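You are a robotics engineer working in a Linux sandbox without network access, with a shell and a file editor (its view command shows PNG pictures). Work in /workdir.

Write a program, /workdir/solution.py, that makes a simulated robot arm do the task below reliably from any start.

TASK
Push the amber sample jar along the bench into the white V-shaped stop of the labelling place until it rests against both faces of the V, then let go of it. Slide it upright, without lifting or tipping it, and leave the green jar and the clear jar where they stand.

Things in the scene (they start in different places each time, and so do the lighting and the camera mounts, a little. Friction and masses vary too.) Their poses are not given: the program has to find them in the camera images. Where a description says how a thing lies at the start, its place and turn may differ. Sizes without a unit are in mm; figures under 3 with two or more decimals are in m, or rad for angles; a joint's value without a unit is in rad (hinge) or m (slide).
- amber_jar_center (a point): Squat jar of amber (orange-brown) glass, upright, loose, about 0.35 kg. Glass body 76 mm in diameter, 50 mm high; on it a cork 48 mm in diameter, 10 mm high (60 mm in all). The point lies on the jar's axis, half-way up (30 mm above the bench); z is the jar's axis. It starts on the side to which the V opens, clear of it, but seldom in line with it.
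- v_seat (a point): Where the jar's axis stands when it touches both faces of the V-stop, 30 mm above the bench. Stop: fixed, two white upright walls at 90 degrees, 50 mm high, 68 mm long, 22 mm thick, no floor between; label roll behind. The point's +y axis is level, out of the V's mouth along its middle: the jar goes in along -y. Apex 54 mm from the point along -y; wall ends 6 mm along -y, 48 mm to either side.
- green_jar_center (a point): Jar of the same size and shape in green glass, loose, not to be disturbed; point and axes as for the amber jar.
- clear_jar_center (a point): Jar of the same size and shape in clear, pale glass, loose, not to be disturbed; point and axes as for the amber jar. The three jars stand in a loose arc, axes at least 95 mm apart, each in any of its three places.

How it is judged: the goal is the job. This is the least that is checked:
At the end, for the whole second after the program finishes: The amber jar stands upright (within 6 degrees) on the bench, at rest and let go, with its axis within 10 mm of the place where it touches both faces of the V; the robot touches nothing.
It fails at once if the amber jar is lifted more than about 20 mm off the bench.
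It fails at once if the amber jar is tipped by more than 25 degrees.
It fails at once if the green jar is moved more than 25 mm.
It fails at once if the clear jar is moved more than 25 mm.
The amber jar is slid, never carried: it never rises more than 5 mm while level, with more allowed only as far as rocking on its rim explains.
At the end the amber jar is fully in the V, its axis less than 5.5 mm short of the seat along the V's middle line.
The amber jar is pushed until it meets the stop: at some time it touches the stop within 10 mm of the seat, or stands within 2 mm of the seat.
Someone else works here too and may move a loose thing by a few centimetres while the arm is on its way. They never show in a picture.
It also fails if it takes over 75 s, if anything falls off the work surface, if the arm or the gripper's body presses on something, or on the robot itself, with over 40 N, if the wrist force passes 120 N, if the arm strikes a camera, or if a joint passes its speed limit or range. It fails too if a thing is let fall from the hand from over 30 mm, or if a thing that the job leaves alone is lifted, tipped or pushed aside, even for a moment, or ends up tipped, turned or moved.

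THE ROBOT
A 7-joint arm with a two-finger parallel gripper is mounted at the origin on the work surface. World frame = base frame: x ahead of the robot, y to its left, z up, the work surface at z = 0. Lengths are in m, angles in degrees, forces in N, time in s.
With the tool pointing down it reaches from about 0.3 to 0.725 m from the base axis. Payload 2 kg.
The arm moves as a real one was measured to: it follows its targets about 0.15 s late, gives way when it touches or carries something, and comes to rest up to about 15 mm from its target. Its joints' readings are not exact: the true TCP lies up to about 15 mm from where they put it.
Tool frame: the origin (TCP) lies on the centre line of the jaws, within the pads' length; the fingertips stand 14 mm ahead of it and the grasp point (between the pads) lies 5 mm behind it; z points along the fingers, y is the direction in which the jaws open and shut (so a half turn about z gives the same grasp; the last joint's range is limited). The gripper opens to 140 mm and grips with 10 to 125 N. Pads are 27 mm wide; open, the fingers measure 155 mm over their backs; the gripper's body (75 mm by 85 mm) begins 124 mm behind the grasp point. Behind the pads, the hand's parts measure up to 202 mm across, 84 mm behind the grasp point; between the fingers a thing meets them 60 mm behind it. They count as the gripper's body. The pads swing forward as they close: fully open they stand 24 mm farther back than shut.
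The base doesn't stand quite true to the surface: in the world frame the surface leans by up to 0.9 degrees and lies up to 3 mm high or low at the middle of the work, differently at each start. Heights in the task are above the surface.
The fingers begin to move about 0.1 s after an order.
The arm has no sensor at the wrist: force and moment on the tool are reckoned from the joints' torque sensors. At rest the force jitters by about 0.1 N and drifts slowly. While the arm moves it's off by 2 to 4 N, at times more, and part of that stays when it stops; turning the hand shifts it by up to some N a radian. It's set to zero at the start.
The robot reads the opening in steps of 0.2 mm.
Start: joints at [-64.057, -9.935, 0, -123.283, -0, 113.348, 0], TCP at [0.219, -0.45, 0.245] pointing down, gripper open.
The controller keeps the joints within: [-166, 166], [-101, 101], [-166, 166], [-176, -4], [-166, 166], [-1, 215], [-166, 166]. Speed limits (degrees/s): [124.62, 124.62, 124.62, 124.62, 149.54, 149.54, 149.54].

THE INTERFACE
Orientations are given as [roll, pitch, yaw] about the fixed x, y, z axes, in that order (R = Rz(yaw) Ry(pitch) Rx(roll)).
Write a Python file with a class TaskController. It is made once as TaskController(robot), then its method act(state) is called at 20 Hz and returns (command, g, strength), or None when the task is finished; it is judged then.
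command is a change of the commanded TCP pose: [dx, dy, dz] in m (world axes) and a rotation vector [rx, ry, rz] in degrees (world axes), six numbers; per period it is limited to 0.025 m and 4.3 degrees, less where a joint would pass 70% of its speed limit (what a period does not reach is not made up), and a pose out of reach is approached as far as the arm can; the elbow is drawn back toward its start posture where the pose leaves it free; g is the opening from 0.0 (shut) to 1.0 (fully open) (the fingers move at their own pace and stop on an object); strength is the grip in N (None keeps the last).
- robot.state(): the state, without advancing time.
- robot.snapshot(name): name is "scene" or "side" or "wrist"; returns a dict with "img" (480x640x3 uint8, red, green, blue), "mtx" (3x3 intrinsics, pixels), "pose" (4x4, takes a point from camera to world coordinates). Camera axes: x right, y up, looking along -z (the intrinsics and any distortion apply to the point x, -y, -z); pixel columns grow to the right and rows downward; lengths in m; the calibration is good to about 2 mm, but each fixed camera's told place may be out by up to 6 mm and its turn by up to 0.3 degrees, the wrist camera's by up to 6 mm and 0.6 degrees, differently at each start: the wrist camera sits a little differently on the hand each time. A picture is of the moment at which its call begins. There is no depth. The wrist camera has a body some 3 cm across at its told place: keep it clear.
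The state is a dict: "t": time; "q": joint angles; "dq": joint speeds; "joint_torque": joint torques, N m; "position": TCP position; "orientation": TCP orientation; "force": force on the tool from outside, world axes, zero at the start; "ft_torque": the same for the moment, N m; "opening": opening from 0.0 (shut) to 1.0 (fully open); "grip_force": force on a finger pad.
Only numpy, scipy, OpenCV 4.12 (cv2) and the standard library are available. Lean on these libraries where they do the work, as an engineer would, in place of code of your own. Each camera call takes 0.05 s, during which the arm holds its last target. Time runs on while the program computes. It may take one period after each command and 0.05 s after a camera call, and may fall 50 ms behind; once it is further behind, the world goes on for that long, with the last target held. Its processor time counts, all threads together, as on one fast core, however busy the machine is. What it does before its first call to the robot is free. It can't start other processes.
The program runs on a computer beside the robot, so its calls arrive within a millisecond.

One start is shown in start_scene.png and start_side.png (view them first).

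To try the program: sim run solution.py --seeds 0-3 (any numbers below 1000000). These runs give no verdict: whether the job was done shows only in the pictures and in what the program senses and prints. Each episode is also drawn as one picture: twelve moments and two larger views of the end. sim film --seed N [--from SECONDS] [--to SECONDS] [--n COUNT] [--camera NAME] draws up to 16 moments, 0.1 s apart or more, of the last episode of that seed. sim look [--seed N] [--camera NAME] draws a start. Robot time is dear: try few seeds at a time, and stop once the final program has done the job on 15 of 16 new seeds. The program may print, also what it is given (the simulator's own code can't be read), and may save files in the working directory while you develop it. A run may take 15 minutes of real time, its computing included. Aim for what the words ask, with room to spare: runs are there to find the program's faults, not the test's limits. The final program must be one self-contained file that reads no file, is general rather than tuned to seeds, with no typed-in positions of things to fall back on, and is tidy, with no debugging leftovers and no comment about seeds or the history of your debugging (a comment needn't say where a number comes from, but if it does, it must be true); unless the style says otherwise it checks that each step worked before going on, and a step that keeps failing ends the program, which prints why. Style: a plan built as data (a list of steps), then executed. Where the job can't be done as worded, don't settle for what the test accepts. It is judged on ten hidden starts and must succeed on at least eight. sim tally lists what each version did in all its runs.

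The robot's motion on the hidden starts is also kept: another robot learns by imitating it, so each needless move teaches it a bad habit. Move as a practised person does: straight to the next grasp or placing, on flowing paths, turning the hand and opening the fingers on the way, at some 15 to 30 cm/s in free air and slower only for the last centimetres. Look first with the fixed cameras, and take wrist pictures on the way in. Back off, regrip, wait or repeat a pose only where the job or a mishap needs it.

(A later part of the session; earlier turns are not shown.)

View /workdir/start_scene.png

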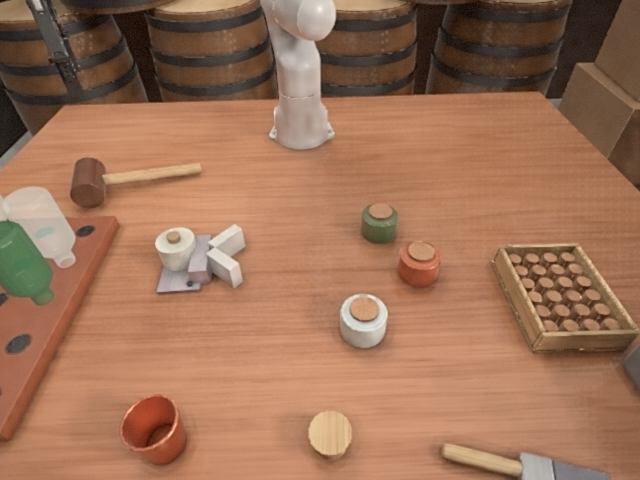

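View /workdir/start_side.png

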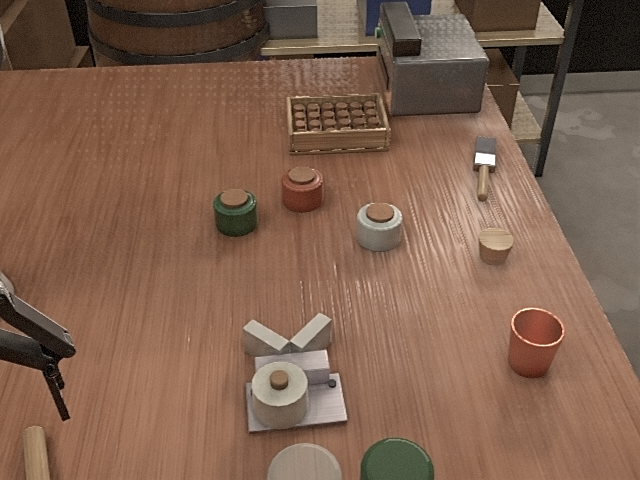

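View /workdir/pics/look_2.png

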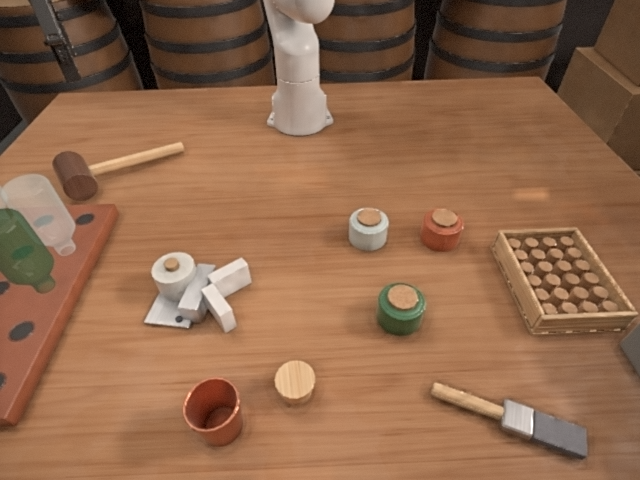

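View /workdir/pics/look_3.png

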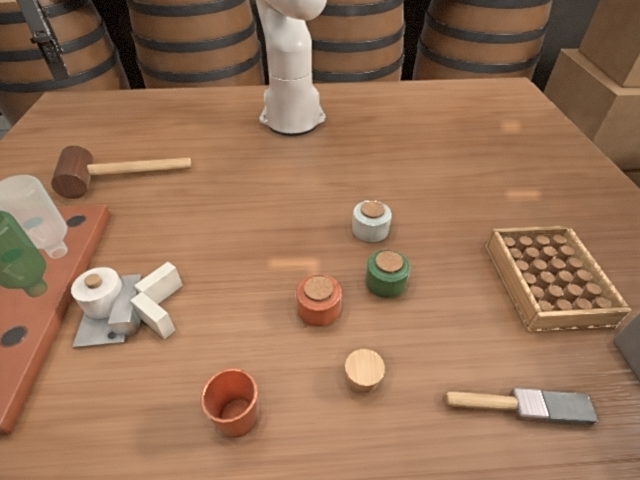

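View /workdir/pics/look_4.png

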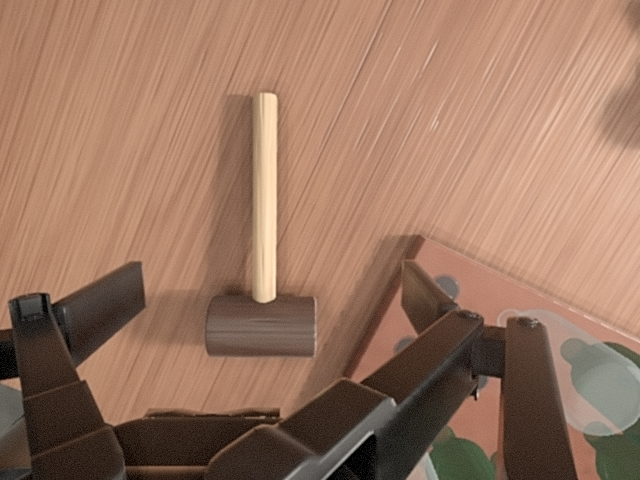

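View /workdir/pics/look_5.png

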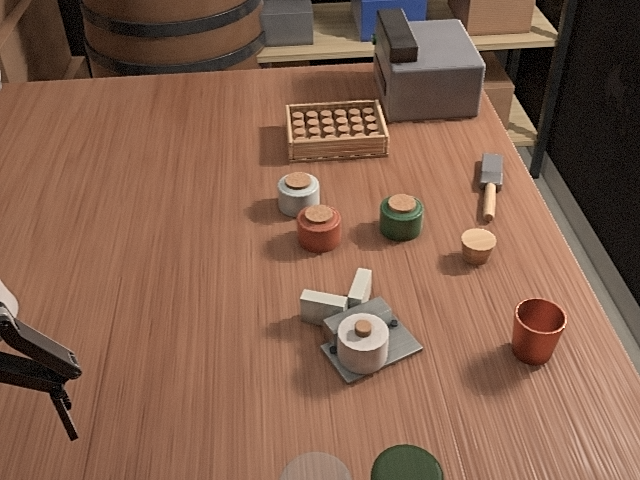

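```bash
cd /workdir; mkdir -p data dev; cat > dev/snap.py <<'E'
import pickle, glob
class TaskController:
    def __init__(s, robot): s.r = robot
    def act(s, st):
        d = {n: s.r.snapshot(n) for n in ("scene","side","wrist")}
        d["state"] = st
        n = len(glob.glob("/workdir/data/snap_*.pkl"))
        import hashlib
        h = hashlib.md5(d["scene"]["pose"].tobytes()).hexdigest()[:6]
        pickle.dump(d, open(f"/workdir/data/snap_{h}.pkl","wb"))
        print(h)
        return None
E
time sim run dev/snap.py --seeds 0-7; ls data pics; sim tally
```

```text
seed 0: ran (1.45 s)
  peaks (forces smoothed over 0.04 s; joint_speed as a share of its limit): {'wrist_N': 0.05, 'joint_speed': 0.0}
  printed:
    7b5af9
seed 1: ran (1.45 s)
  peaks (forces smoothed over 0.04 s; joint_speed as a share of its limit): {'wrist_N': 0.04, 'joint_speed': 0.0}
  printed:
    7a7fb2
seed 2: ran (1.45 s)
  peaks (forces smoothed over 0.04 s; joint_speed as a share of its limit): {'wrist_N': 0.04, 'joint_speed': 0.0}
  printed:
    c0097e
seed 3: ran (1.45 s)
  peaks (forces smoothed over 0.04 s; joint_speed as a share of its limit): {'wrist_N': 0.1, 'joint_speed': 0.0}
  printed:
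    e0b515
seed 4: ran (1.45 s)
  peaks (forces smoothed over 0.04 s; joint_speed as a share of its limit): {'wrist_N': 0.06, 'joint_speed': 0.0}
  printed:
    141cd8
seed 5: ran (1.45 s)
  peaks (forces smoothed over 0.04 s; joint_speed as a share of its limit): {'wrist_N': 0.05, 'joint_speed': 0.0}
  printed:
    08eb68
seed 6: ran (1.45 s)
  peaks (forces smoothed over 0.04 s; joint_speed as a share of its limit): {'wrist_N': 0.04, 'joint_speed': 0.0}
  printed:
    4d6531
seed 7: ran (1.45 s)
  peaks (forces smoothed over 0.04 s; joint_speed as a share of its limit): {'wrist_N': 0.1, 'joint_speed': 0.0}
  printed:
    daa68d
8 run
data:
snap_08eb68.pkl
snap_141cd8.pkl
snap_4d6531.pkl
snap_7a7fb2.pkl
snap_7b5af9.pkl
snap_c0097e.pkl
snap_daa68d.pkl
snap_e0b515.pkl

pics:
look_1.png
look_2.png
look_3.png
look_4.png
look_5.png
version 1, dev/snap.py: 8 runs, on seeds 0-7; peak wrist force 0 N, highest fall 0 mm, largest shift of a thing to be left alone 0 mm
The program as it stands hasn't run.

real	0m21.666s
user	0m0.067s
sys	0m0.031s
```

```bash
cd /workdir/data; i=0; for h in 7b5af9 7a7fb2 c0097e e0b515 141cd8 08eb68 4d6531 daa68d; do mv snap_$h.pkl s$i.pkl; i=$((i+1)); done; cd ..; cat > dev/v1.py <<'E'
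import pickle, numpy as np, cv2
from scipy.spatial.transform import Rotation as R
np.set_printoptions(precision=4,suppress=True)
def proj(c,P):
    T=np.linalg.inv(c['pose']); p=P@T[:3,:3].T+T[:3,3]; p=p*[1,-1,-1]
    u=p@c['mtx'].T; return u[...,:2]/u[...,2:]
rows=[]
for i in range(8):
    d=pickle.load(open(f'data/s{i}.pkl','rb'))
    if i<2:
        print(d['state'])
        for n in('scene','side','wrist'): print(n,d[n].keys(),d[n]['mtx'],d[n]['pose'],sep='\n')
    st=d['state']; T=np.eye(4); T[:3,:3]=R.from_euler('xyz',st['orientation'],degrees=True).as_matrix(); T[:3,3]=st['position']
    print(i,(np.linalg.inv(T)@d['wrist']['pose'])[:3].ravel(), d['scene']['pose'][:3,3],d['side']['pose'][:3,3])
    X,Y=np.meshgrid(np.arange(.25,.85,.002),np.arange(-.4,.4,.002),indexing='ij')
    ims=[]
    for n in('scene','side'):
        u=proj(d[n],np.stack([X,Y,0*X+.05],-1)).astype(np.float32)
        ims.append(cv2.remap(d[n]['img'],u[...,0],u[...,1],1))
    rows.append(np.hstack(ims))
cv2.imwrite('pics/o.png',np.hstack([np.vstack(rows[:4]),np.vstack(rows[4:])])[...,::-1])
E
python3 dev/v1.py
```

View /workdir/pics/o.png

```text
{'t': 0.0, 'q': array([ -64.0568,   -9.943 ,    0.0018, -123.3116,    0.    ,  113.3474,
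          0.0003]), 'dq': array([-0.074 , -0.0248, -0.0678, -0.0054,  0.0194,  0.0966,  0.0074]), 'joint_torque': array([ -0.0998, -25.2283,  -0.3198,  24.0433,   0.6535,   2.6188,
         0.0522]), 'position': array([ 0.2187, -0.4494,  0.245 ]), 'orientation': array([179.9997,   0.0213, -64.0554]), 'force': array([0., 0., 0.]), 'ft_torque': array([-0.0019, -0.0012, -0.0029]), 'grip_force': 0.0, 'opening': 1.0003214285714286}
scene
dict_keys(['img', 'mtx', 'pose'])
[[398.7384   0.     319.8089]
 [  0.     398.7384 248.2605]
 [  0.       0.       1.    ]]
[[ 0.0546 -0.7251  0.6865  1.0364]
 [ 0.9984  0.03   -0.0478  0.0209]
 [ 0.0141  0.688   0.7256  0.5838]
 [ 0.      0.      0.      1.    ]]
side
dict_keys(['img', 'mtx', 'pose'])
[[711.818    0.     317.9463]
 [  0.     711.818  237.3833]
 [  0.       0.       1.    ]]
[[ 0.998   0.0345 -0.0521  0.497 ]
 [-0.0622  0.626  -0.7774 -0.8415]
 [ 0.0057  0.7791  0.6269  0.7811]
 [ 0.      0.      0.      1.    ]]
wrist
dict_keys(['img', 'mtx', 'pose'])
[[381.6302   0.     317.8282]
 [  0.     381.6302 232.9448]
 [  0.       0.       1.    ]]
[[ 0.8991 -0.4292 -0.0864  0.2085]
 [ 0.4378  0.8815  0.1768 -0.3816]
 [ 0.0003 -0.1968  0.9804  0.4561]
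 [ 0.      0.      0.      1.    ]]
0 [-0.0004 -0.9804 -0.1972 -0.0655 -1.      0.0003  0.0004 -0.0205 -0.0003
  0.1972 -0.9804 -0.2111] [1.0364 0.0209 0.5838] [ 0.497  -0.8415  0.7811]
{'t': 0.0, 'q': array([ -64.0566,   -9.9429,    0.    , -123.3119,    0.    ,  113.3478,
         -0.0001]), 'dq': array([-0.0651, -0.0351,  0.054 ,  0.0202,  0.024 ,  0.1135,  0.0328]), 'joint_torque': array([  0.293 , -25.3081,   0.1437,  24.0328,   0.6721,   2.6127,
         0.0505]), 'position': array([ 0.2187, -0.4494,  0.245 ]), 'orientation': array([-180.    ,    0.0212,  -64.0566]), 'force': array([0., 0., 0.]), 'ft_torque': array([ 0.0028, -0.0065,  0.0019]), 'grip_force': 0.0, 'opening': 1.0003214285714286}
scene
dict_keys(['img', 'mtx', 'pose'])
[[398.7384   0.     319.8089]
 [  0.     398.7384 248.2605]
 [  0.       0.       1.    ]]
[[ 0.1153 -0.6868  0.7176  1.0457]
 [ 0.9933  0.0758 -0.0871  0.0048]
 [ 0.0054  0.7229  0.6909  0.5369]
 [ 0.      0.      0.      1.    ]]
side
dict_keys(['img', 'mtx', 'pose'])
[[711.818    0.     317.9463]
 [  0.     711.818  237.3833]
 [  0.       0.       1.    ]]
[[ 0.9958  0.0807 -0.0427  0.5063]
 [-0.0846  0.6402 -0.7636 -0.82  ]
 [-0.0343  0.764   0.6443  0.8015]
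 [ 0.      0.      0.      1.    ]]
wrist
dict_keys(['img', 'mtx', 'pose'])
[[381.6302   0.     317.8282]
 [  0.     381.6302 232.9448]
 [  0.       0.       1.    ]]
[[ 0.8991 -0.4292 -0.0864  0.2085]
 [ 0.4378  0.8815  0.1768 -0.3816]
 [ 0.0003 -0.1968  0.9804  0.4561]
 [ 0.      0.      0.      1.    ]]
1 [-0.0004 -0.9804 -0.1972 -0.0655 -1.      0.0003  0.0004 -0.0205 -0.0003
  0.1972 -0.9804 -0.2111] [1.0457 0.0048 0.5369] [ 0.5063 -0.82    0.8015]
2 [-0.0003 -0.9804 -0.1972 -0.0655 -1.      0.0003  0.0004 -0.0205 -0.0003
  0.1972 -0.9804 -0.2111] [1.054  0.026  0.5677] [ 0.4905 -0.8252  0.8122]
3 [-0.0004 -0.9804 -0.1972 -0.0655 -1.      0.0003  0.0004 -0.0205 -0.0003
  0.1972 -0.9804 -0.2111] [1.0463 0.014  0.5735] [ 0.4647 -0.8145  0.7793]
4 [-0.0003 -0.9804 -0.1972 -0.0655 -1.      0.0003  0.0004 -0.0205 -0.0003
  0.1972 -0.9804 -0.2111] [1.0573 0.0431 0.5667] [ 0.5192 -0.8456  0.8205]
5 [-0.0003 -0.9804 -0.1972 -0.0655 -1.      0.0003  0.0004 -0.0205 -0.0003
  0.1972 -0.9804 -0.2111] [1.0427 0.0063 0.5658] [ 0.4796 -0.8342  0.7935]
6 [-0.0004 -0.9804 -0.1972 -0.0655 -1.      0.0003  0.0004 -0.0205 -0.0003
  0.1972 -0.9804 -0.2111] [1.044  0.0185 0.5711] [ 0.5055 -0.8365  0.7997]
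7 [-0.0004 -0.9804 -0.1972 -0.0655 -1.      0.0003  0.0004 -0.0205 -0.0003
  0.1972 -0.9804 -0.2111] [1.0266 0.002  0.5467] [ 0.4727 -0.849   0.7963]
```

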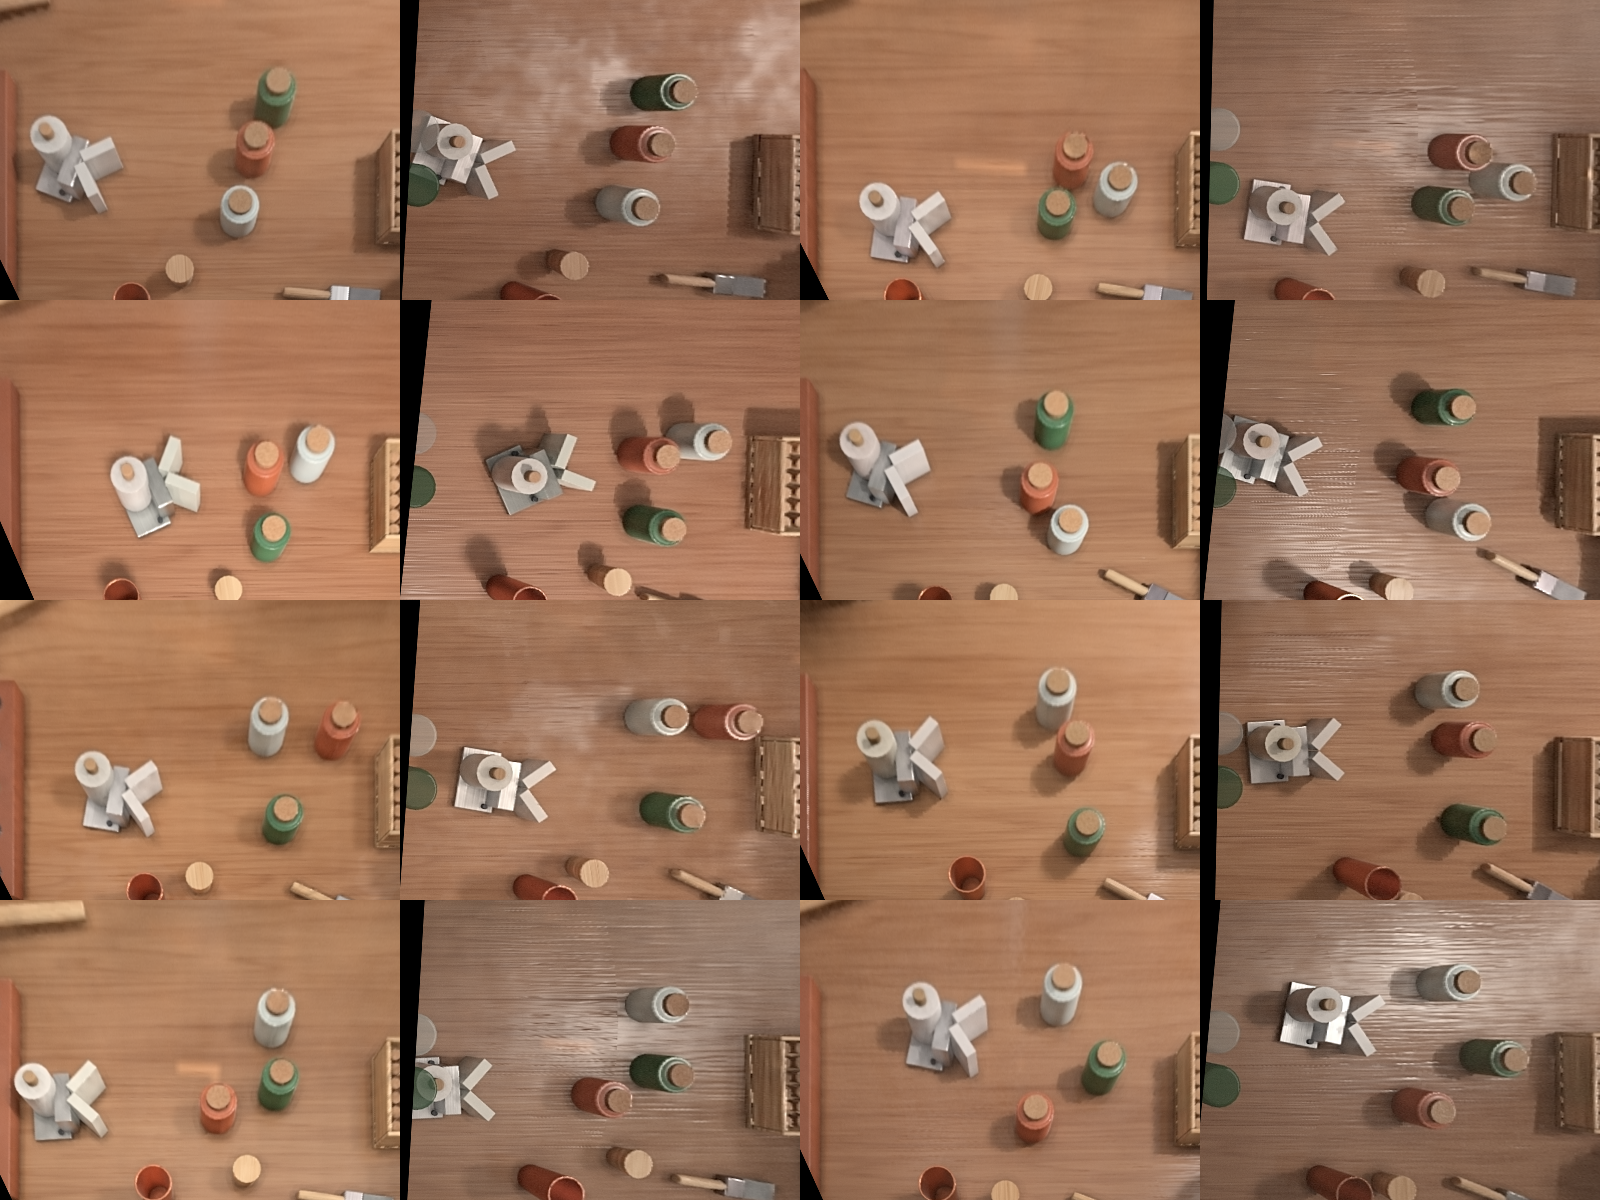

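```bash
cd /workdir; cat > dev/v2.py <<'E'
import pickle, numpy as np, cv2
d=pickle.load(open('data/s1.pkl','rb'));e=pickle.load(open('data/s0.pkl','rb'))
f=lambda a:cv2.resize(a,None,fx=4,fy=4,interpolation=cv2.INTER_CUBIC)
o=np.vstack([np.hstack([f(d['scene']['img'][220:370,160:440]),f(d['side']['img'][240:390,290:430])]),np.hstack([f(e['side']['img'][140:290,170:450]),f(e['side']['img'][290:440,230:370])])])
cv2.imwrite('pics/o.png',o[...,::-1])
w=[pickle.load(open(f'data/s{i}.pkl','rb'))['wrist']['img'] for i in range(6)]
cv2.imwrite('pics/w.png',np.vstack([np.hstack(w[:3]),np.hstack(w[3:])])[...,::-1])
E
python3 dev/v2.py; for s in $(seq 100 123); do sim look --seed $s >/dev/null; done; python3 -c "
import cv2,numpy as np
I=[cv2.imread(f'pics/look_{i}.png')[130:440,40:600] for i in range(6,30)]
I=[cv2.resize(a,None,fx=.75,fy=.75) for a in I]
cv2.imwrite('pics/m.png',np.vstack([np.hstack(I[i:i+4]) for i in range(0,24,4)]))"
```

View /workdir/pics/o.png

View /workdir/pics/w.png

View /workdir/pics/m.png

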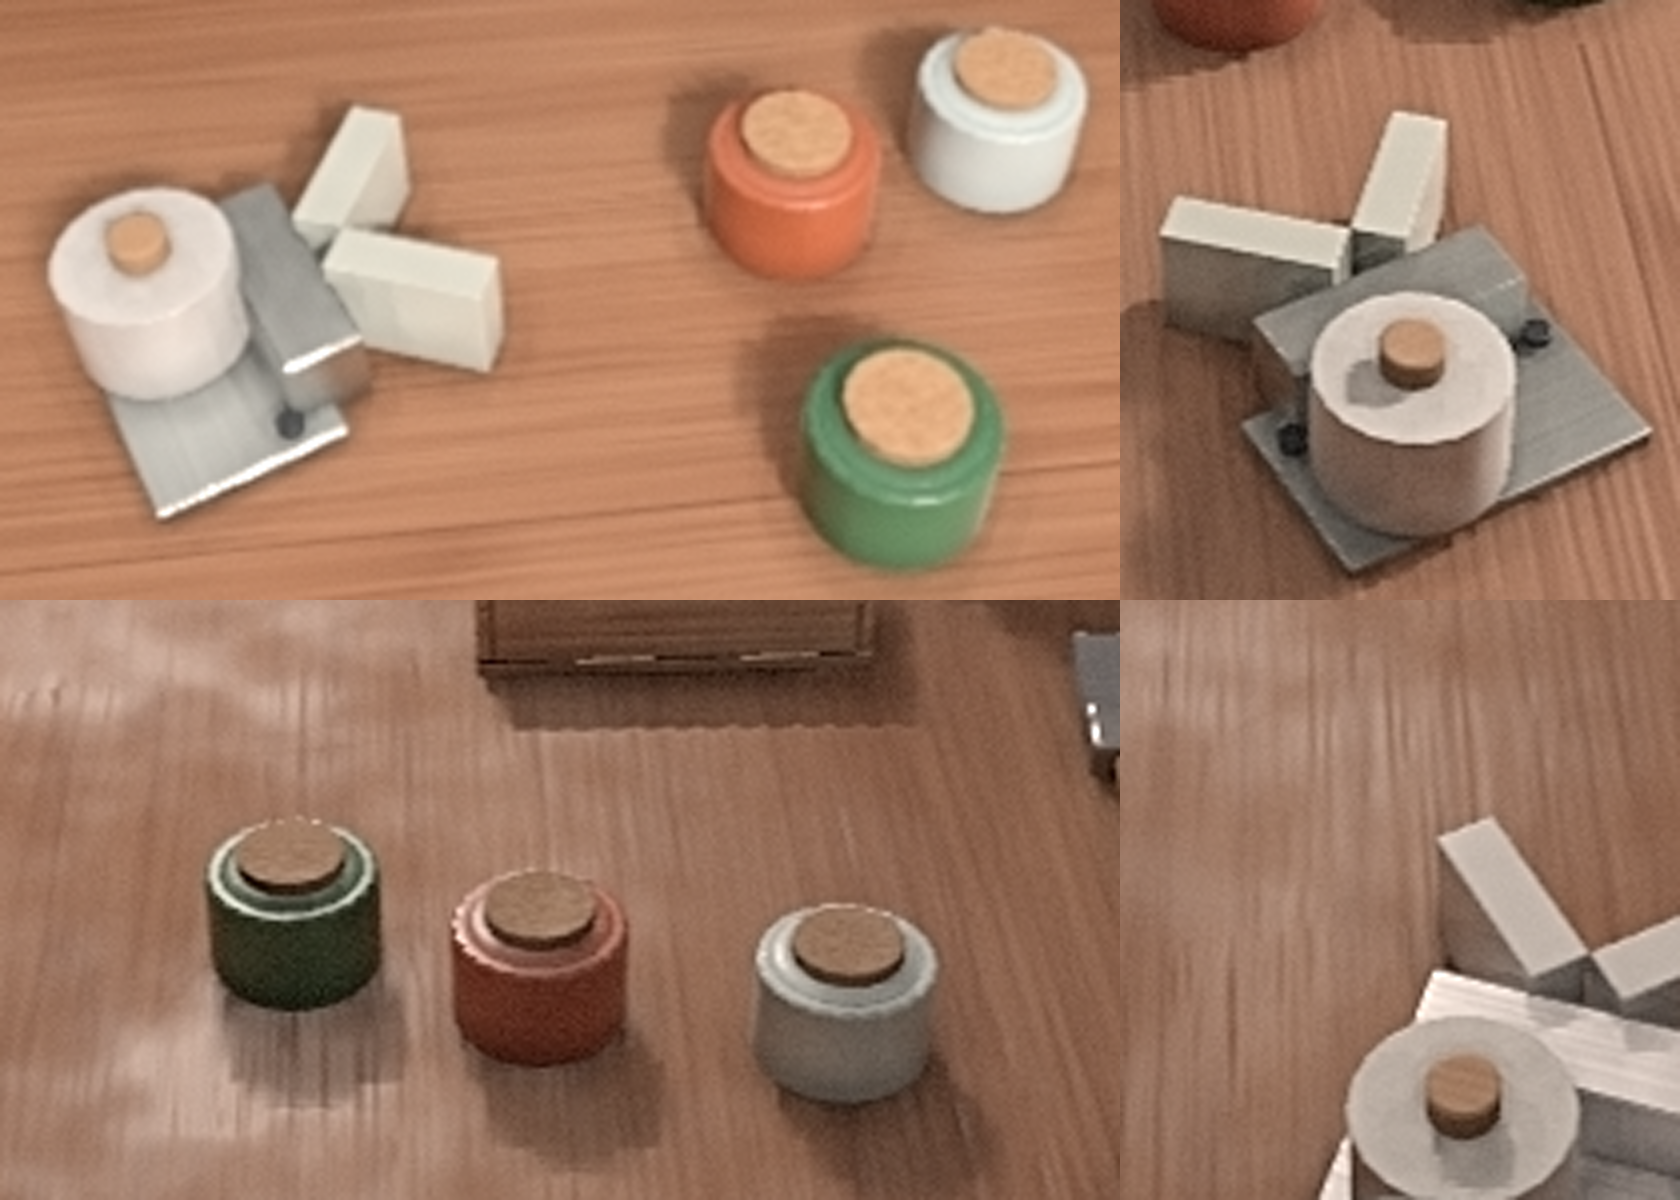

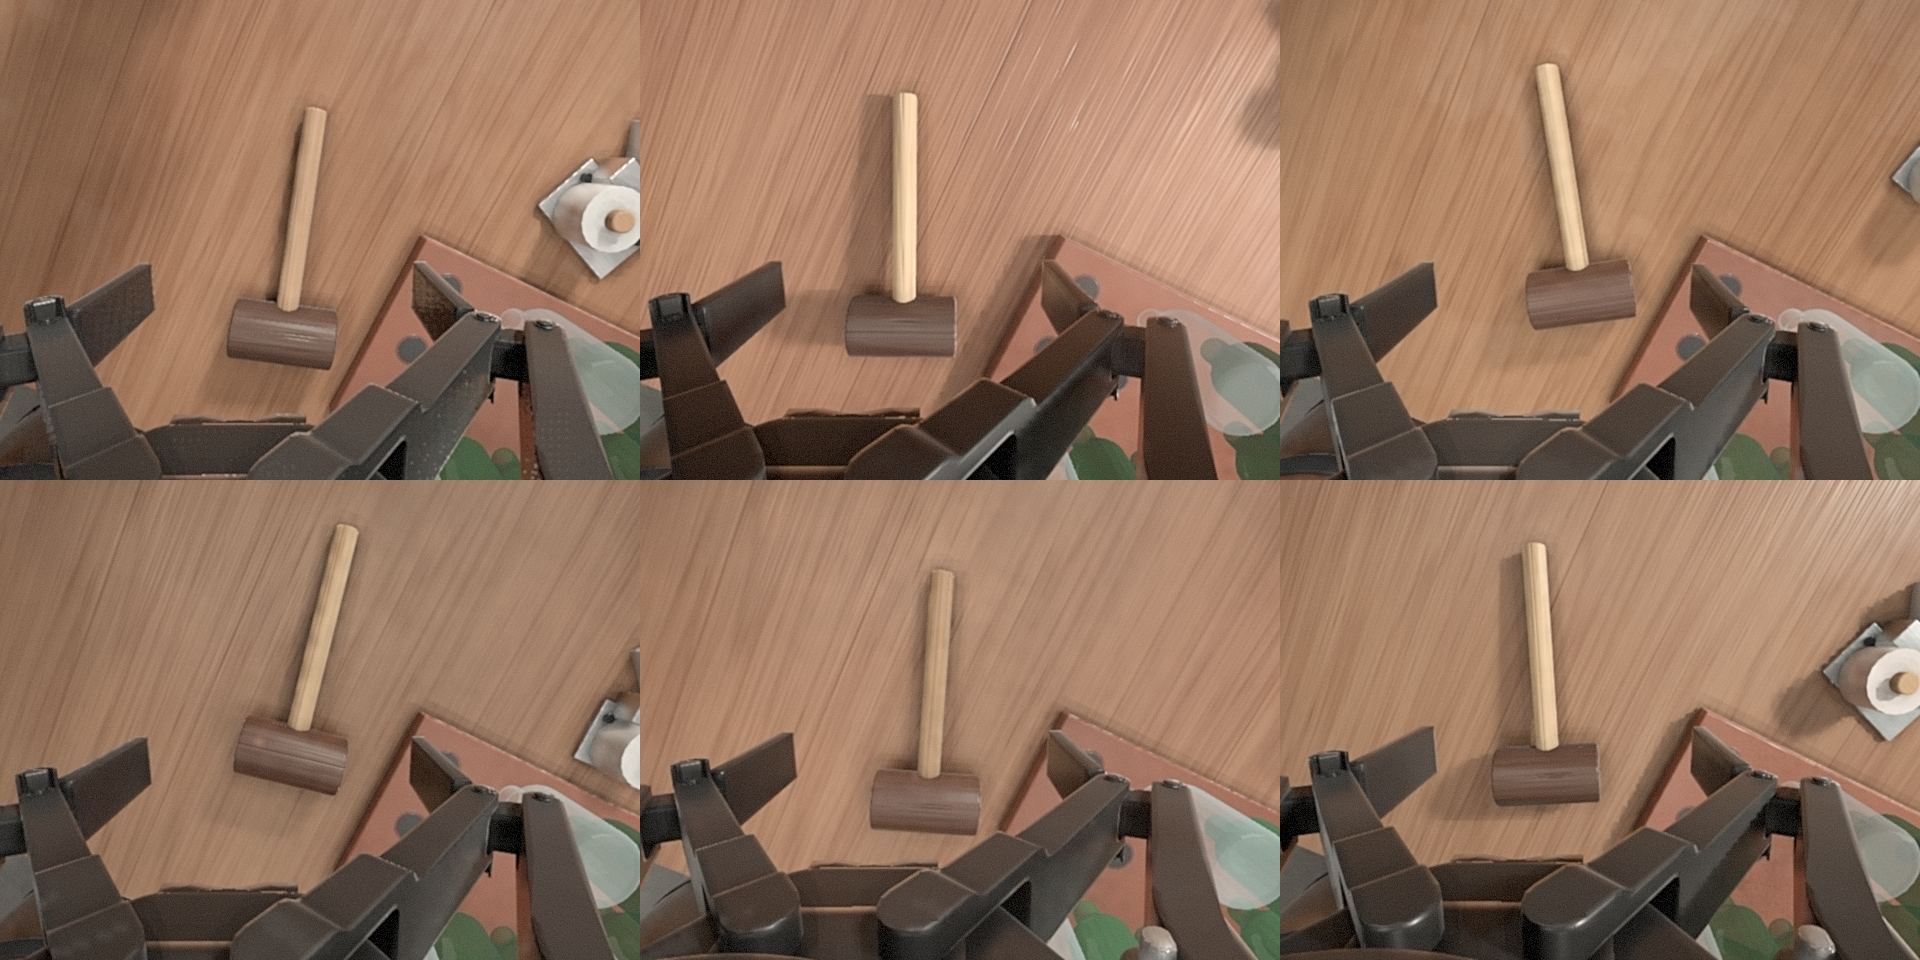

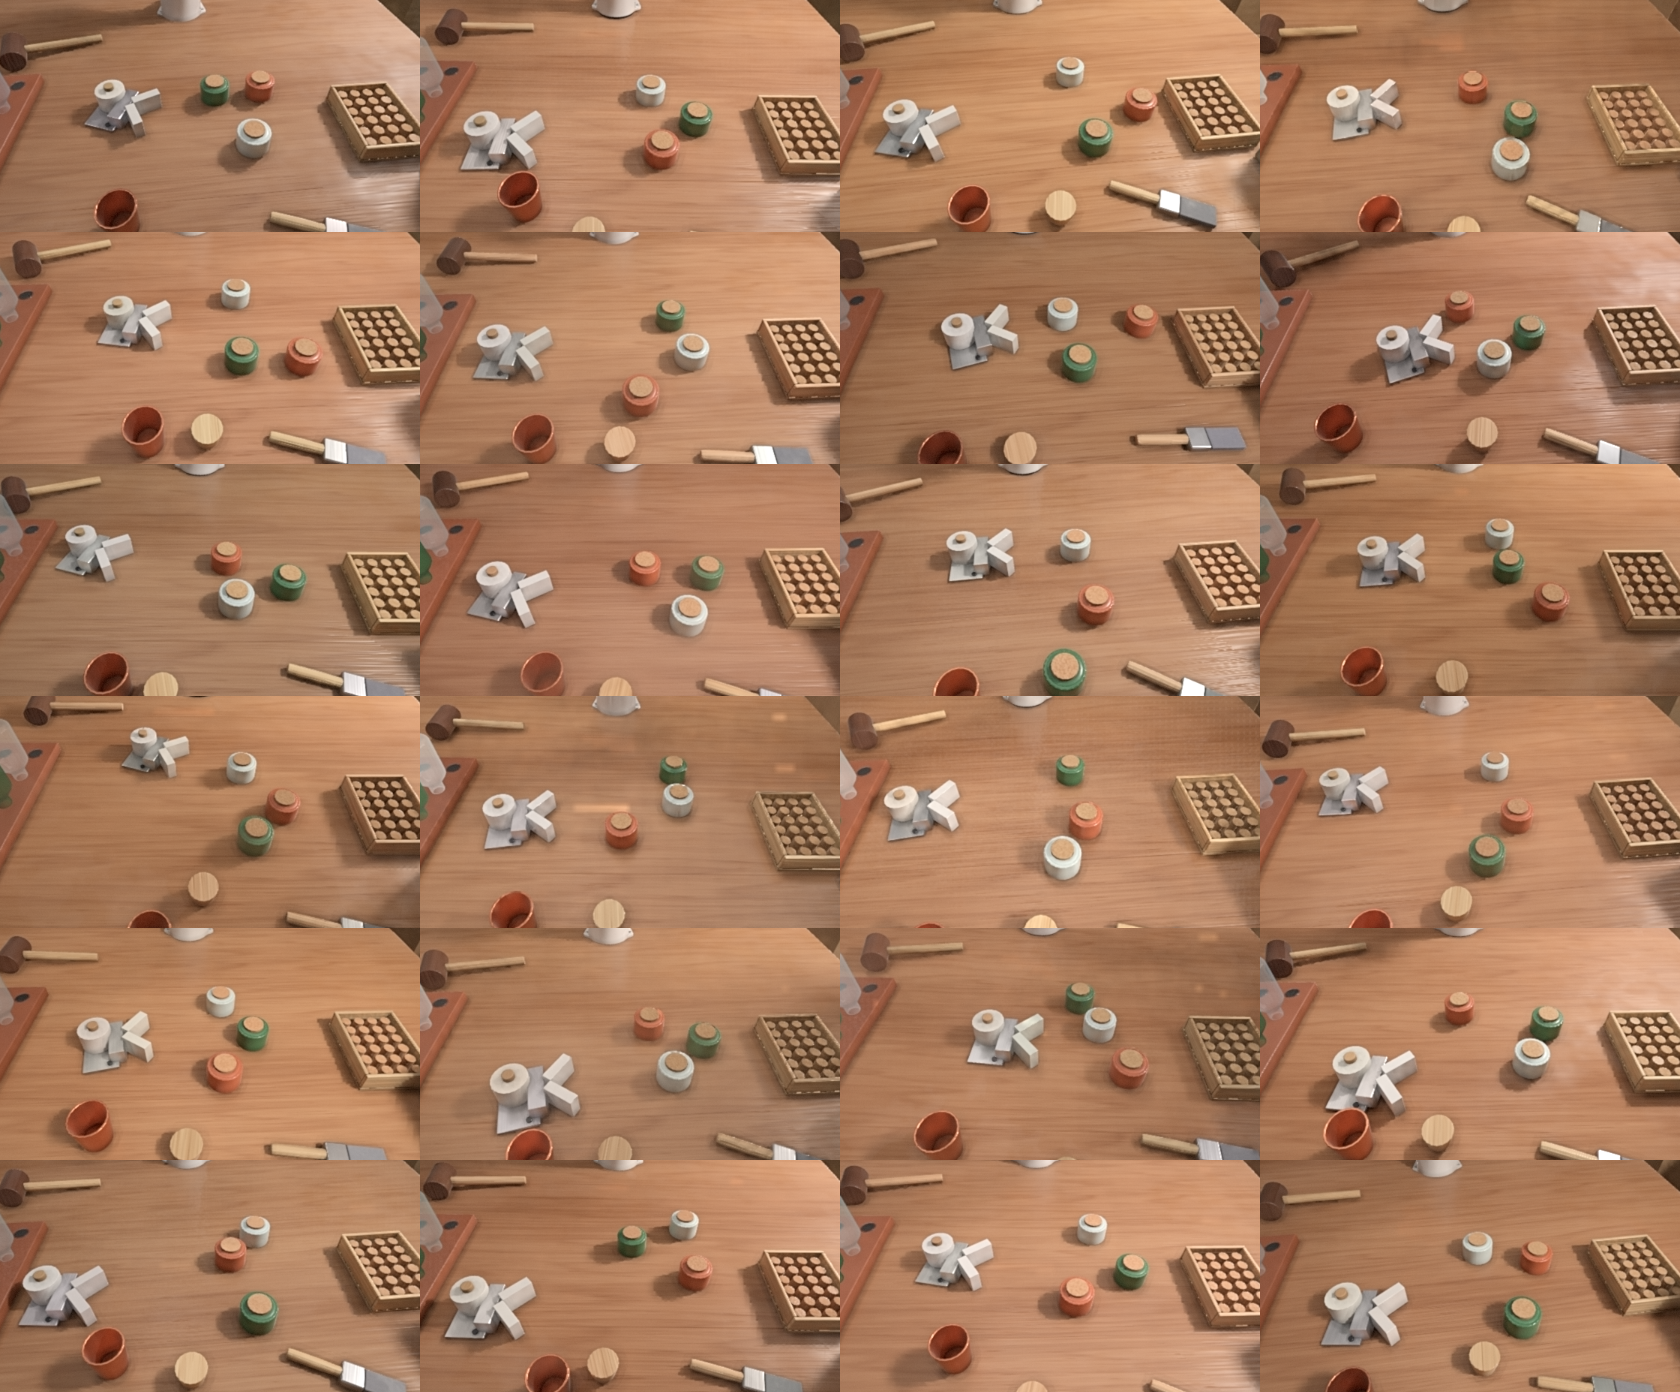

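```bash
cd /workdir; cat > dev/p_head.py <<'E'
"""Push the amber jar into the V-stop.

The part-open fingers form a cradle behind the jar: two lines of contact centre it and steer it
without gripping it.  The fixed cameras give a map of the bench, a route is planned for jar and
fingers, and the wrist camera keeps the map up to date while the hand moves.
"""
from dataclasses import dataclass

import cv2
import numpy as np
from scipy import ndimage, optimize, sparse
from scipy.interpolate import BSpline
from scipy.sparse.csgraph import dijkstra
from scipy.spatial.transform import Rotation

cv2.setNumThreads(1)

# Sizes of the things, m.
JAR_RADIUS, JAR_HEIGHT = 0.038, 0.060
GLASS_PROFILE = ((0.036, 0.0), (0.038, 0.003), (0.038, 0.042), (0.0365, 0.046), (0.030, 0.050))
CORK_PROFILE = ((0.024, 0.050), (0.024, 0.060))
WALL_LENGTH, WALL_THICKNESS, WALL_HEIGHT = 0.068, 0.022, 0.050
APEX = JAR_RADIUS * np.sqrt(2)
LABELLER = ((-0.070, -0.180), (0.070, -0.065))     # box round the roll's holder, in the seat's frame

# The hand, m.
FULL_OPENING, PAD_WIDTH, PAD_THICKNESS = 0.140, 0.027, 0.0075
CRADLE_OPENING = 0.060
CRADLE_FRONT = np.sqrt(JAR_RADIUS ** 2 - (CRADLE_OPENING / 2) ** 2)    # jar's axis to the pads' edges
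CRADLE_DEPTH = CRADLE_FRONT + PAD_WIDTH / 2                            # jar's axis to the TCP
REACH = (0.30, 0.725)
WRIST_TURN = np.radians(158)

# The part of the bench that is mapped: all that the hand can reach ahead of the base.
CELL = 0.0025
MAP_X, MAP_Y = np.arange(0.15, 0.85, CELL), np.arange(-0.45, 0.45, CELL)
MAP_POINTS = np.stack(np.meshgrid(MAP_X, MAP_Y, indexing="ij"), -1).astype(np.float32)


class StepFailed(Exception):
    """A step did not do what it should."""


def unit(angle):
    return np.stack([np.cos(angle), np.sin(angle)], -1)


def turn(points, angle):
    """Turn points (..., 2 or 3) about z."""
    c, s = np.cos(angle), np.sin(angle)
    x, y = points[..., 0], points[..., 1]
    out = [c * x - s * y, s * x + c * y]
    if points.shape[-1] == 3:
        out.append(points[..., 2] + 0 * out[0])
    return np.stack(out, -1)


def wrap(angle):
    return (angle + np.pi) % (2 * np.pi) - np.pi


def ramp(value, low, high):
    return np.clip((value - low) / (high - low), 0, 1)


def at_height(points, z):
    return np.concatenate([points, np.full(points.shape[:-1] + (1,), z, points.dtype)], -1)


def ring(radius, z, count):
    return at_height(radius * unit(np.linspace(0, 2 * np.pi, count, endpoint=False)), z)


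def wall_outline(side):
    """Corners of one wall in the seat's frame (+y out of the mouth)."""
    along, out = np.array([side, 1]) / np.sqrt(2), np.array([side, -1]) / np.sqrt(2)
    return np.array([[0, -APEX] + a * WALL_LENGTH * along + b * WALL_THICKNESS * out
                     for a, b in ((0, 0), (1, 0), (1, 1), (0, 1))])


GLASS = np.vstack([ring(r, z, 48) for r, z in GLASS_PROFILE])
CORK = np.vstack([ring(r, z, 32) for r, z in CORK_PROFILE])
WALLS = [np.vstack([at_height(wall_outline(side), z) for z in (0.0, WALL_HEIGHT)]) for side in (-1, 1)]

E
cat > dev/p_vision.py <<'E'

# ---------------------------------------------------------------- vision

class View:
    """One picture with its calibration and the colour measures taken from it."""

    def __init__(self, shot):
        self.mtx, self.pose = np.array(shot["mtx"]), np.array(shot["pose"])
        self.rgb = shot["img"].astype(np.float32)
        red, green, _ = cv2.split(cv2.GaussianBlur(self.rgb, (0, 0), 0.8))
        self.grey = green
        ratio = (red + 4) / (green + 4)
        sample = ratio[::8, ::8]
        bench = np.median(sample[(sample > 1.15) & (green[::8, ::8] > 60)])
        self.tint = red - bench * green                  # zero on the bench, lit or shaded
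        self.redness = np.log(ratio) / np.log(bench)     # 0 on grey things, 1 on the bench

    @property
    def eye(self):
        return self.pose[:3, 3]

    def project(self, points):
        matrix = self.mtx @ np.diag([1, -1, -1]) @ self.pose[:3, :3].T
        pixels = (points.reshape(-1, 3) - self.eye) @ matrix.T
        return (pixels[:, :2] / np.maximum(pixels[:, 2:], 1e-3)).reshape(points.shape[:-1] + (2,))

    def sample(self, image, points):
        return sample_pixels(image, self.project(points))

    def shows(self, points, border=4):
        pixels = self.project(points)
        return ((pixels > border) & (pixels < np.array(self.grey.shape[::-1]) - border)).all(-1)

    def rectify(self, image, z):
        """The image as it lies on the plane at height z, on the cells of the map."""
        corners = MAP_POINTS[[0, 0, -1, -1], [0, -1, -1, 0]]
        cells = (corners - MAP_POINTS[0, 0])[:, ::-1] / CELL
        pixels = self.project(at_height(corners, z))
        warp = cv2.getPerspectiveTransform(cells.astype(np.float32), pixels.astype(np.float32))
        return cv2.warpPerspective(image, warp, MAP_POINTS.shape[1::-1],
                                   flags=cv2.INTER_LINEAR | cv2.WARP_INVERSE_MAP)


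def sample_pixels(image, pixels):
    return cv2.remap(image, pixels.astype(np.float32), None, cv2.INTER_LINEAR,
                     borderMode=cv2.BORDER_REPLICATE)


GLASS_COLOUR = {
    "amber": lambda redness: ramp(redness, 1.15, 1.55),
    "green": lambda redness: ramp(redness, -0.15, -0.5),
    "clear": lambda redness: ramp(np.abs(redness), 0.6, 0.35),
}


def cork_colour(redness):
    return ramp(redness, 0.35, 0.6) * ramp(redness, 1.55, 1.25)


def jar_likeness(view, name, places):
    """For places (n, 3) on the bench: how much each looks like the foot of that jar, 0 to 1."""
    colour = GLASS_COLOUR[name]
    cork = np.vstack([ring(0.019, JAR_HEIGHT, 8), [[0, 0, JAR_HEIGHT]]])
    flank = np.array([[0.034 * np.cos(a), 0.034 * np.sin(a), z]
                      for a in np.radians([-85, -50, -15, 15, 50, 85]) for z in (0.012, 0.028, 0.044)])
    to_eye = view.eye - places
    flank = turn(flank[None], np.arctan2(to_eye[:, 1], to_eye[:, 0])[:, None])
    around = ring(0.047, 0.0, 8)
    around = turn(around[[0, 1, 2, 6, 7]][None], np.arctan2(to_eye[:, 1], to_eye[:, 0])[:, None])
    glass = colour(view.sample(view.redness, places[:, None] + flank)).mean(1)
    top = cork_colour(view.sample(view.redness, places[:, None] + cork)).mean(1)
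    beyond = colour(view.sample(view.redness, places[:, None] + around)).mean(1)
    return glass * top * (1 - 0.5 * beyond)


def silhouette(view, vertices, spacing=4.0):
    """Points of a convex part along its outline in the picture, and the outward normals there."""
    pixels = view.project(vertices)
    hull = cv2.convexHull(pixels.astype(np.float32), returnPoints=False).ravel()
    hull = np.append(hull, hull[0])
    edges = np.diff(pixels[hull], axis=0)
    lengths = np.maximum(np.linalg.norm(edges, axis=1), 1e-6)
    run = np.append(0, np.cumsum(lengths))
    stations = np.linspace(0, run[-1], int(np.clip(run[-1] / spacing, 30, 90)), endpoint=False)
    edge = np.searchsorted(run, stations, side="right") - 1
    share = ((stations - run[edge]) / lengths[edge])[:, None]
    points = (1 - share) * vertices[hull[edge]] + share * vertices[hull[edge + 1]]
    return points, edges[edge][:, ::-1] * [1, -1] / lengths[edge, None]


def find_edges(image, pixels, normals, sign, reach):
    """Distance along each normal to the strongest edge with `sign` inside, and its strength."""
    steps = np.arange(-reach - 1, reach + 1.1, 0.5)
    profile = sign * sample_pixels(image, pixels[:, None] + steps[:, None] * normals[:, None])
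    slope = profile[:, :-4] - profile[:, 4:]
    best = np.clip(slope.argmax(1), 1, slope.shape[1] - 2)
    before, peak, after = (slope[np.arange(len(best)), best + k] for k in (-1, 0, 1))
    shift = np.clip(0.5 * (before - after) / np.minimum(before - 2 * peak + after, -1e-3), -1, 1)
    return steps[best + 2] + 0.5 * shift, np.where(peak >= np.maximum(before, after), peak, 0)


def fit_outline(view, image, parts, pose, slack, reaches=(8, 5, 3, 2)):
    """Move a model until its outline lies on the picture's edges.

    parts: (vertices, sign of the image inside); pose: x, y, z, yaw; slack: how far each may be out.
    Returns the pose and the share of the outline that was found.
    """
    guess, pose, slack = np.array(pose, float), np.array(pose, float), np.array(slack)
    for reach in reaches:
        rows = []
        for vertices, sign in parts:
            points, normals = silhouette(view, turn(vertices, pose[3]) + pose[:3])
            pixels = view.project(points)
            offset, strength = find_edges(image, pixels, normals, sign, reach)
            swing = np.cross([0, 0, 1], points - pose[:3])
            moves = np.concatenate([np.broadcast_to(np.eye(3)[:, None], (3,) + points.shape), swing[None]])
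            jacobian = ((view.project(points + 1e-4 * moves) - pixels) * normals).sum(-1).T / 1e-4
            rows.append(np.column_stack([jacobian, offset, ramp(strength, 4, 14) * view.shows(points)]))
        jacobian, offset, weight = np.split(np.vstack(rows), [4, 5], axis=1)
        offset, weight, step = offset.ravel(), weight.ravel(), np.zeros(4)
        for scale in (reach, reach / 2, 1.0, 0.7):
            robust = weight / (1 + ((offset - jacobian @ step) / scale) ** 2)
            weighted = jacobian.T * robust / 4
            step = np.linalg.solve(weighted @ jacobian + np.diag(slack ** -2.0),
                                   weighted @ offset + (guess - pose) / slack ** 2)
        pose += step
    return pose, np.mean((np.abs(offset - jacobian @ step) < 1.2) * (weight > 0.3))


def fit_jar(view, name, place, height_slack):
    sign = 1 if name == "amber" else -1
    pose, found = fit_outline(view, view.tint, [(GLASS, sign), (CORK, -sign)], np.append(place, 0),
                              (0.02, 0.02, height_slack, 1e-4))
    return pose[:3], found


def fit_stop(view, pose, height_slack, turn_slack, reaches):
    return fit_outline(view, view.tint, [(wall, -1) for wall in WALLS], pose,
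                       (0.02, 0.02, height_slack, turn_slack), reaches)


def spot_stop(views):
    """Rough pose of the V: the place and turn at which all views show two pale wall tops."""
    pale = np.min([view.rectify(ramp(np.abs(view.redness), 0.65, 0.4) * ramp(view.grey, 70, 120),
                                WALL_HEIGHT) for view in views], axis=0)
    pale = np.ascontiguousarray(cv2.blur(pale, (3, 3))[::2, ::2])
    half = 18
    cells = np.stack(np.meshgrid(*2 * [np.arange(-half, half + 1) * 2 * CELL], indexing="ij"), -1)
    best = (0.0, None)
    for yaw in np.radians(np.arange(-180, 180, 6)):
        local = turn(cells, -yaw)
        distance = wall_distance(local)
        tops = distance < 0
        bare = (distance > 0.007) & (distance < 0.028) & (local[..., 1] > -0.045)
        score = cv2.filter2D(pale, -1, (tops / tops.sum() - bare / bare.sum()).astype(np.float32))
        cell = np.unravel_index(score.argmax(), score.shape)
        if score[cell] > best[0]:
            best = (score[cell], np.append(MAP_POINTS[::2, ::2][cell], [0, yaw]))
    if best[0] < 0.35:
        raise StepFailed("the V-stop is not to be seen")
    return best[1]


def box_distance(points, low, high):
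    """Signed distance from a box with its sides along the axes."""
    x, y = (np.maximum(low[k] - points[..., k], points[..., k] - high[k]) for k in (0, 1))
    return np.hypot(np.maximum(x, 0), np.maximum(y, 0)) + np.minimum(np.maximum(x, y), 0)


def wall_distance(local):
    """Signed distance from the walls, for points in the seat's frame."""
    x, y = np.abs(local[..., 0]), local[..., 1] + APEX
    return box_distance(np.stack([x + y, x - y], -1) / np.sqrt(2), (0, 0), (WALL_LENGTH, WALL_THICKNESS))


def agreed(fits, what):
    """Mean of the fixed cameras' fits, each weighted by the share of the outline it found."""
    poses, found = map(np.array, zip(*fits))
    if found.max() < 0.25:
        raise StepFailed(f"the outline of {what} is not to be seen")
    return np.average(poses, axis=0, weights=ramp(found, 0.15, 0.4))


def spot_jar(views, name, stop):
    """Place of a jar on the bench from the fixed cameras."""
    places = at_height(MAP_POINTS[::2, ::2].reshape(-1, 2), 0.0)
    hint = np.max([view.rectify(GLASS_COLOUR[name](view.redness), 0.025)[::2, ::2] for view in views], axis=0)
    free = box_distance(turn(places[:, :2] - stop[:2], -stop[3]), *LABELLER) > 0.02
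    places = places[(hint.ravel() > 0.3) & free]
    if not len(places):
        raise StepFailed(f"the {name} jar is not to be seen")
    likeness = np.array([jar_likeness(view, name, places) for view in views])
    score = likeness.min(0) + 0.25 * likeness.max(0)
    if score.max() < 0.25:
        raise StepFailed(f"the {name} jar is not to be seen")
    near = np.linalg.norm(places - places[score.argmax()], axis=1) < 0.02
    fits = [fit_jar(view, name, np.average(places[near], axis=0, weights=own[near] ** 4 + 1e-9), 1e-4)
            for view, own in zip(views, likeness)]
    if DEBUG: print(name, likeness[:, score.argmax()].round(2), score[np.linalg.norm(places - places[score.argmax()], axis=1) > 0.06].max(initial=0).round(2), [(p[:2].round(4), f.round(2)) for p, f in fits])
    return agreed(fits, f"the {name} jar")

E
cat > dev/t1.py <<'E'
import pickle,time,sys
DEBUG=True
exec(open('dev/p_head.py').read()+open('dev/p_vision.py').read())
np.set_printoptions(precision=4,suppress=True)
def draw(im,view,parts,pose,k=1):
    for v in parts:
        p,n=silhouette(view,turn(v,pose[3])+pose[:3]); 
        for u in view.project(p): cv2.circle(im,tuple(np.round((u+.5)*k-.5).astype(int)),1,(0,0,255),-1)
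if __name__=='__main__':
  T=[]
  for i in range(8):
    d=pickle.load(open(f'data/s{i}.pkl','rb')); t=time.time()
    V=[View(d[n]) for n in('scene','side')]
    s=spot_stop(V); fits=[fit_stop(v,s,1e-4,.2,(8,6,4,3,2)) for v in V]
    print(i,s,fits,time.time()-t); s=agreed(fits,'')
    J=[spot_jar(V,n,s) for n in GLASS_COLOUR]; print(time.time()-t)
    for v,(f,_) in zip(V,fits):
        im=cv2.resize(v.rgb.astype(np.uint8),None,fx=3,fy=3); draw(im,v,WALLS,f,3)
        p,_=fit_jar(v,'amber',J[0],1e-4); draw(im,v,[GLASS,CORK],np.append(p,0),3)
        for c in (f[:3]+[0,-.03,.03],p+[0,0,.03]):
            u=(v.project(c)*3); T.append(cv2.getRectSubPix(im,(280,250),tuple(u)))
  T+= [T[0]*0]*4
  cv2.imwrite('pics/o.png',np.vstack([np.hstack(T[i:i+6]) for i in range(0,36,6)])[...,::-1])
E
python3 dev/t1.py
```

View /workdir/pics/o.png

```text
0 [ 0.595  -0.18    0.     -0.3142] [(array([ 0.5897, -0.1833,  0.    , -0.363 ]), np.float64(0.890625)), (array([ 0.5964, -0.1807, -0.    , -0.3681]), np.float64(0.4146341463414634))] 0.27892398834228516
amber [0.89 0.88] 0.43 [(array([0.5201, 0.1113]), np.float64(0.42)), (array([0.5374, 0.113 ]), np.float64(0.51))]
Traceback (most recent call last):
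  File "/workdir/dev/t1.py", line 16, in <module>
    J=[spot_jar(V,n,s) for n in GLASS_COLOUR]; print(time.time()-t)
       ~~~~~~~~^^^^^^^
  File "<string>", line 279, in spot_jar
StepFailed: the green jar is not to be seen
```

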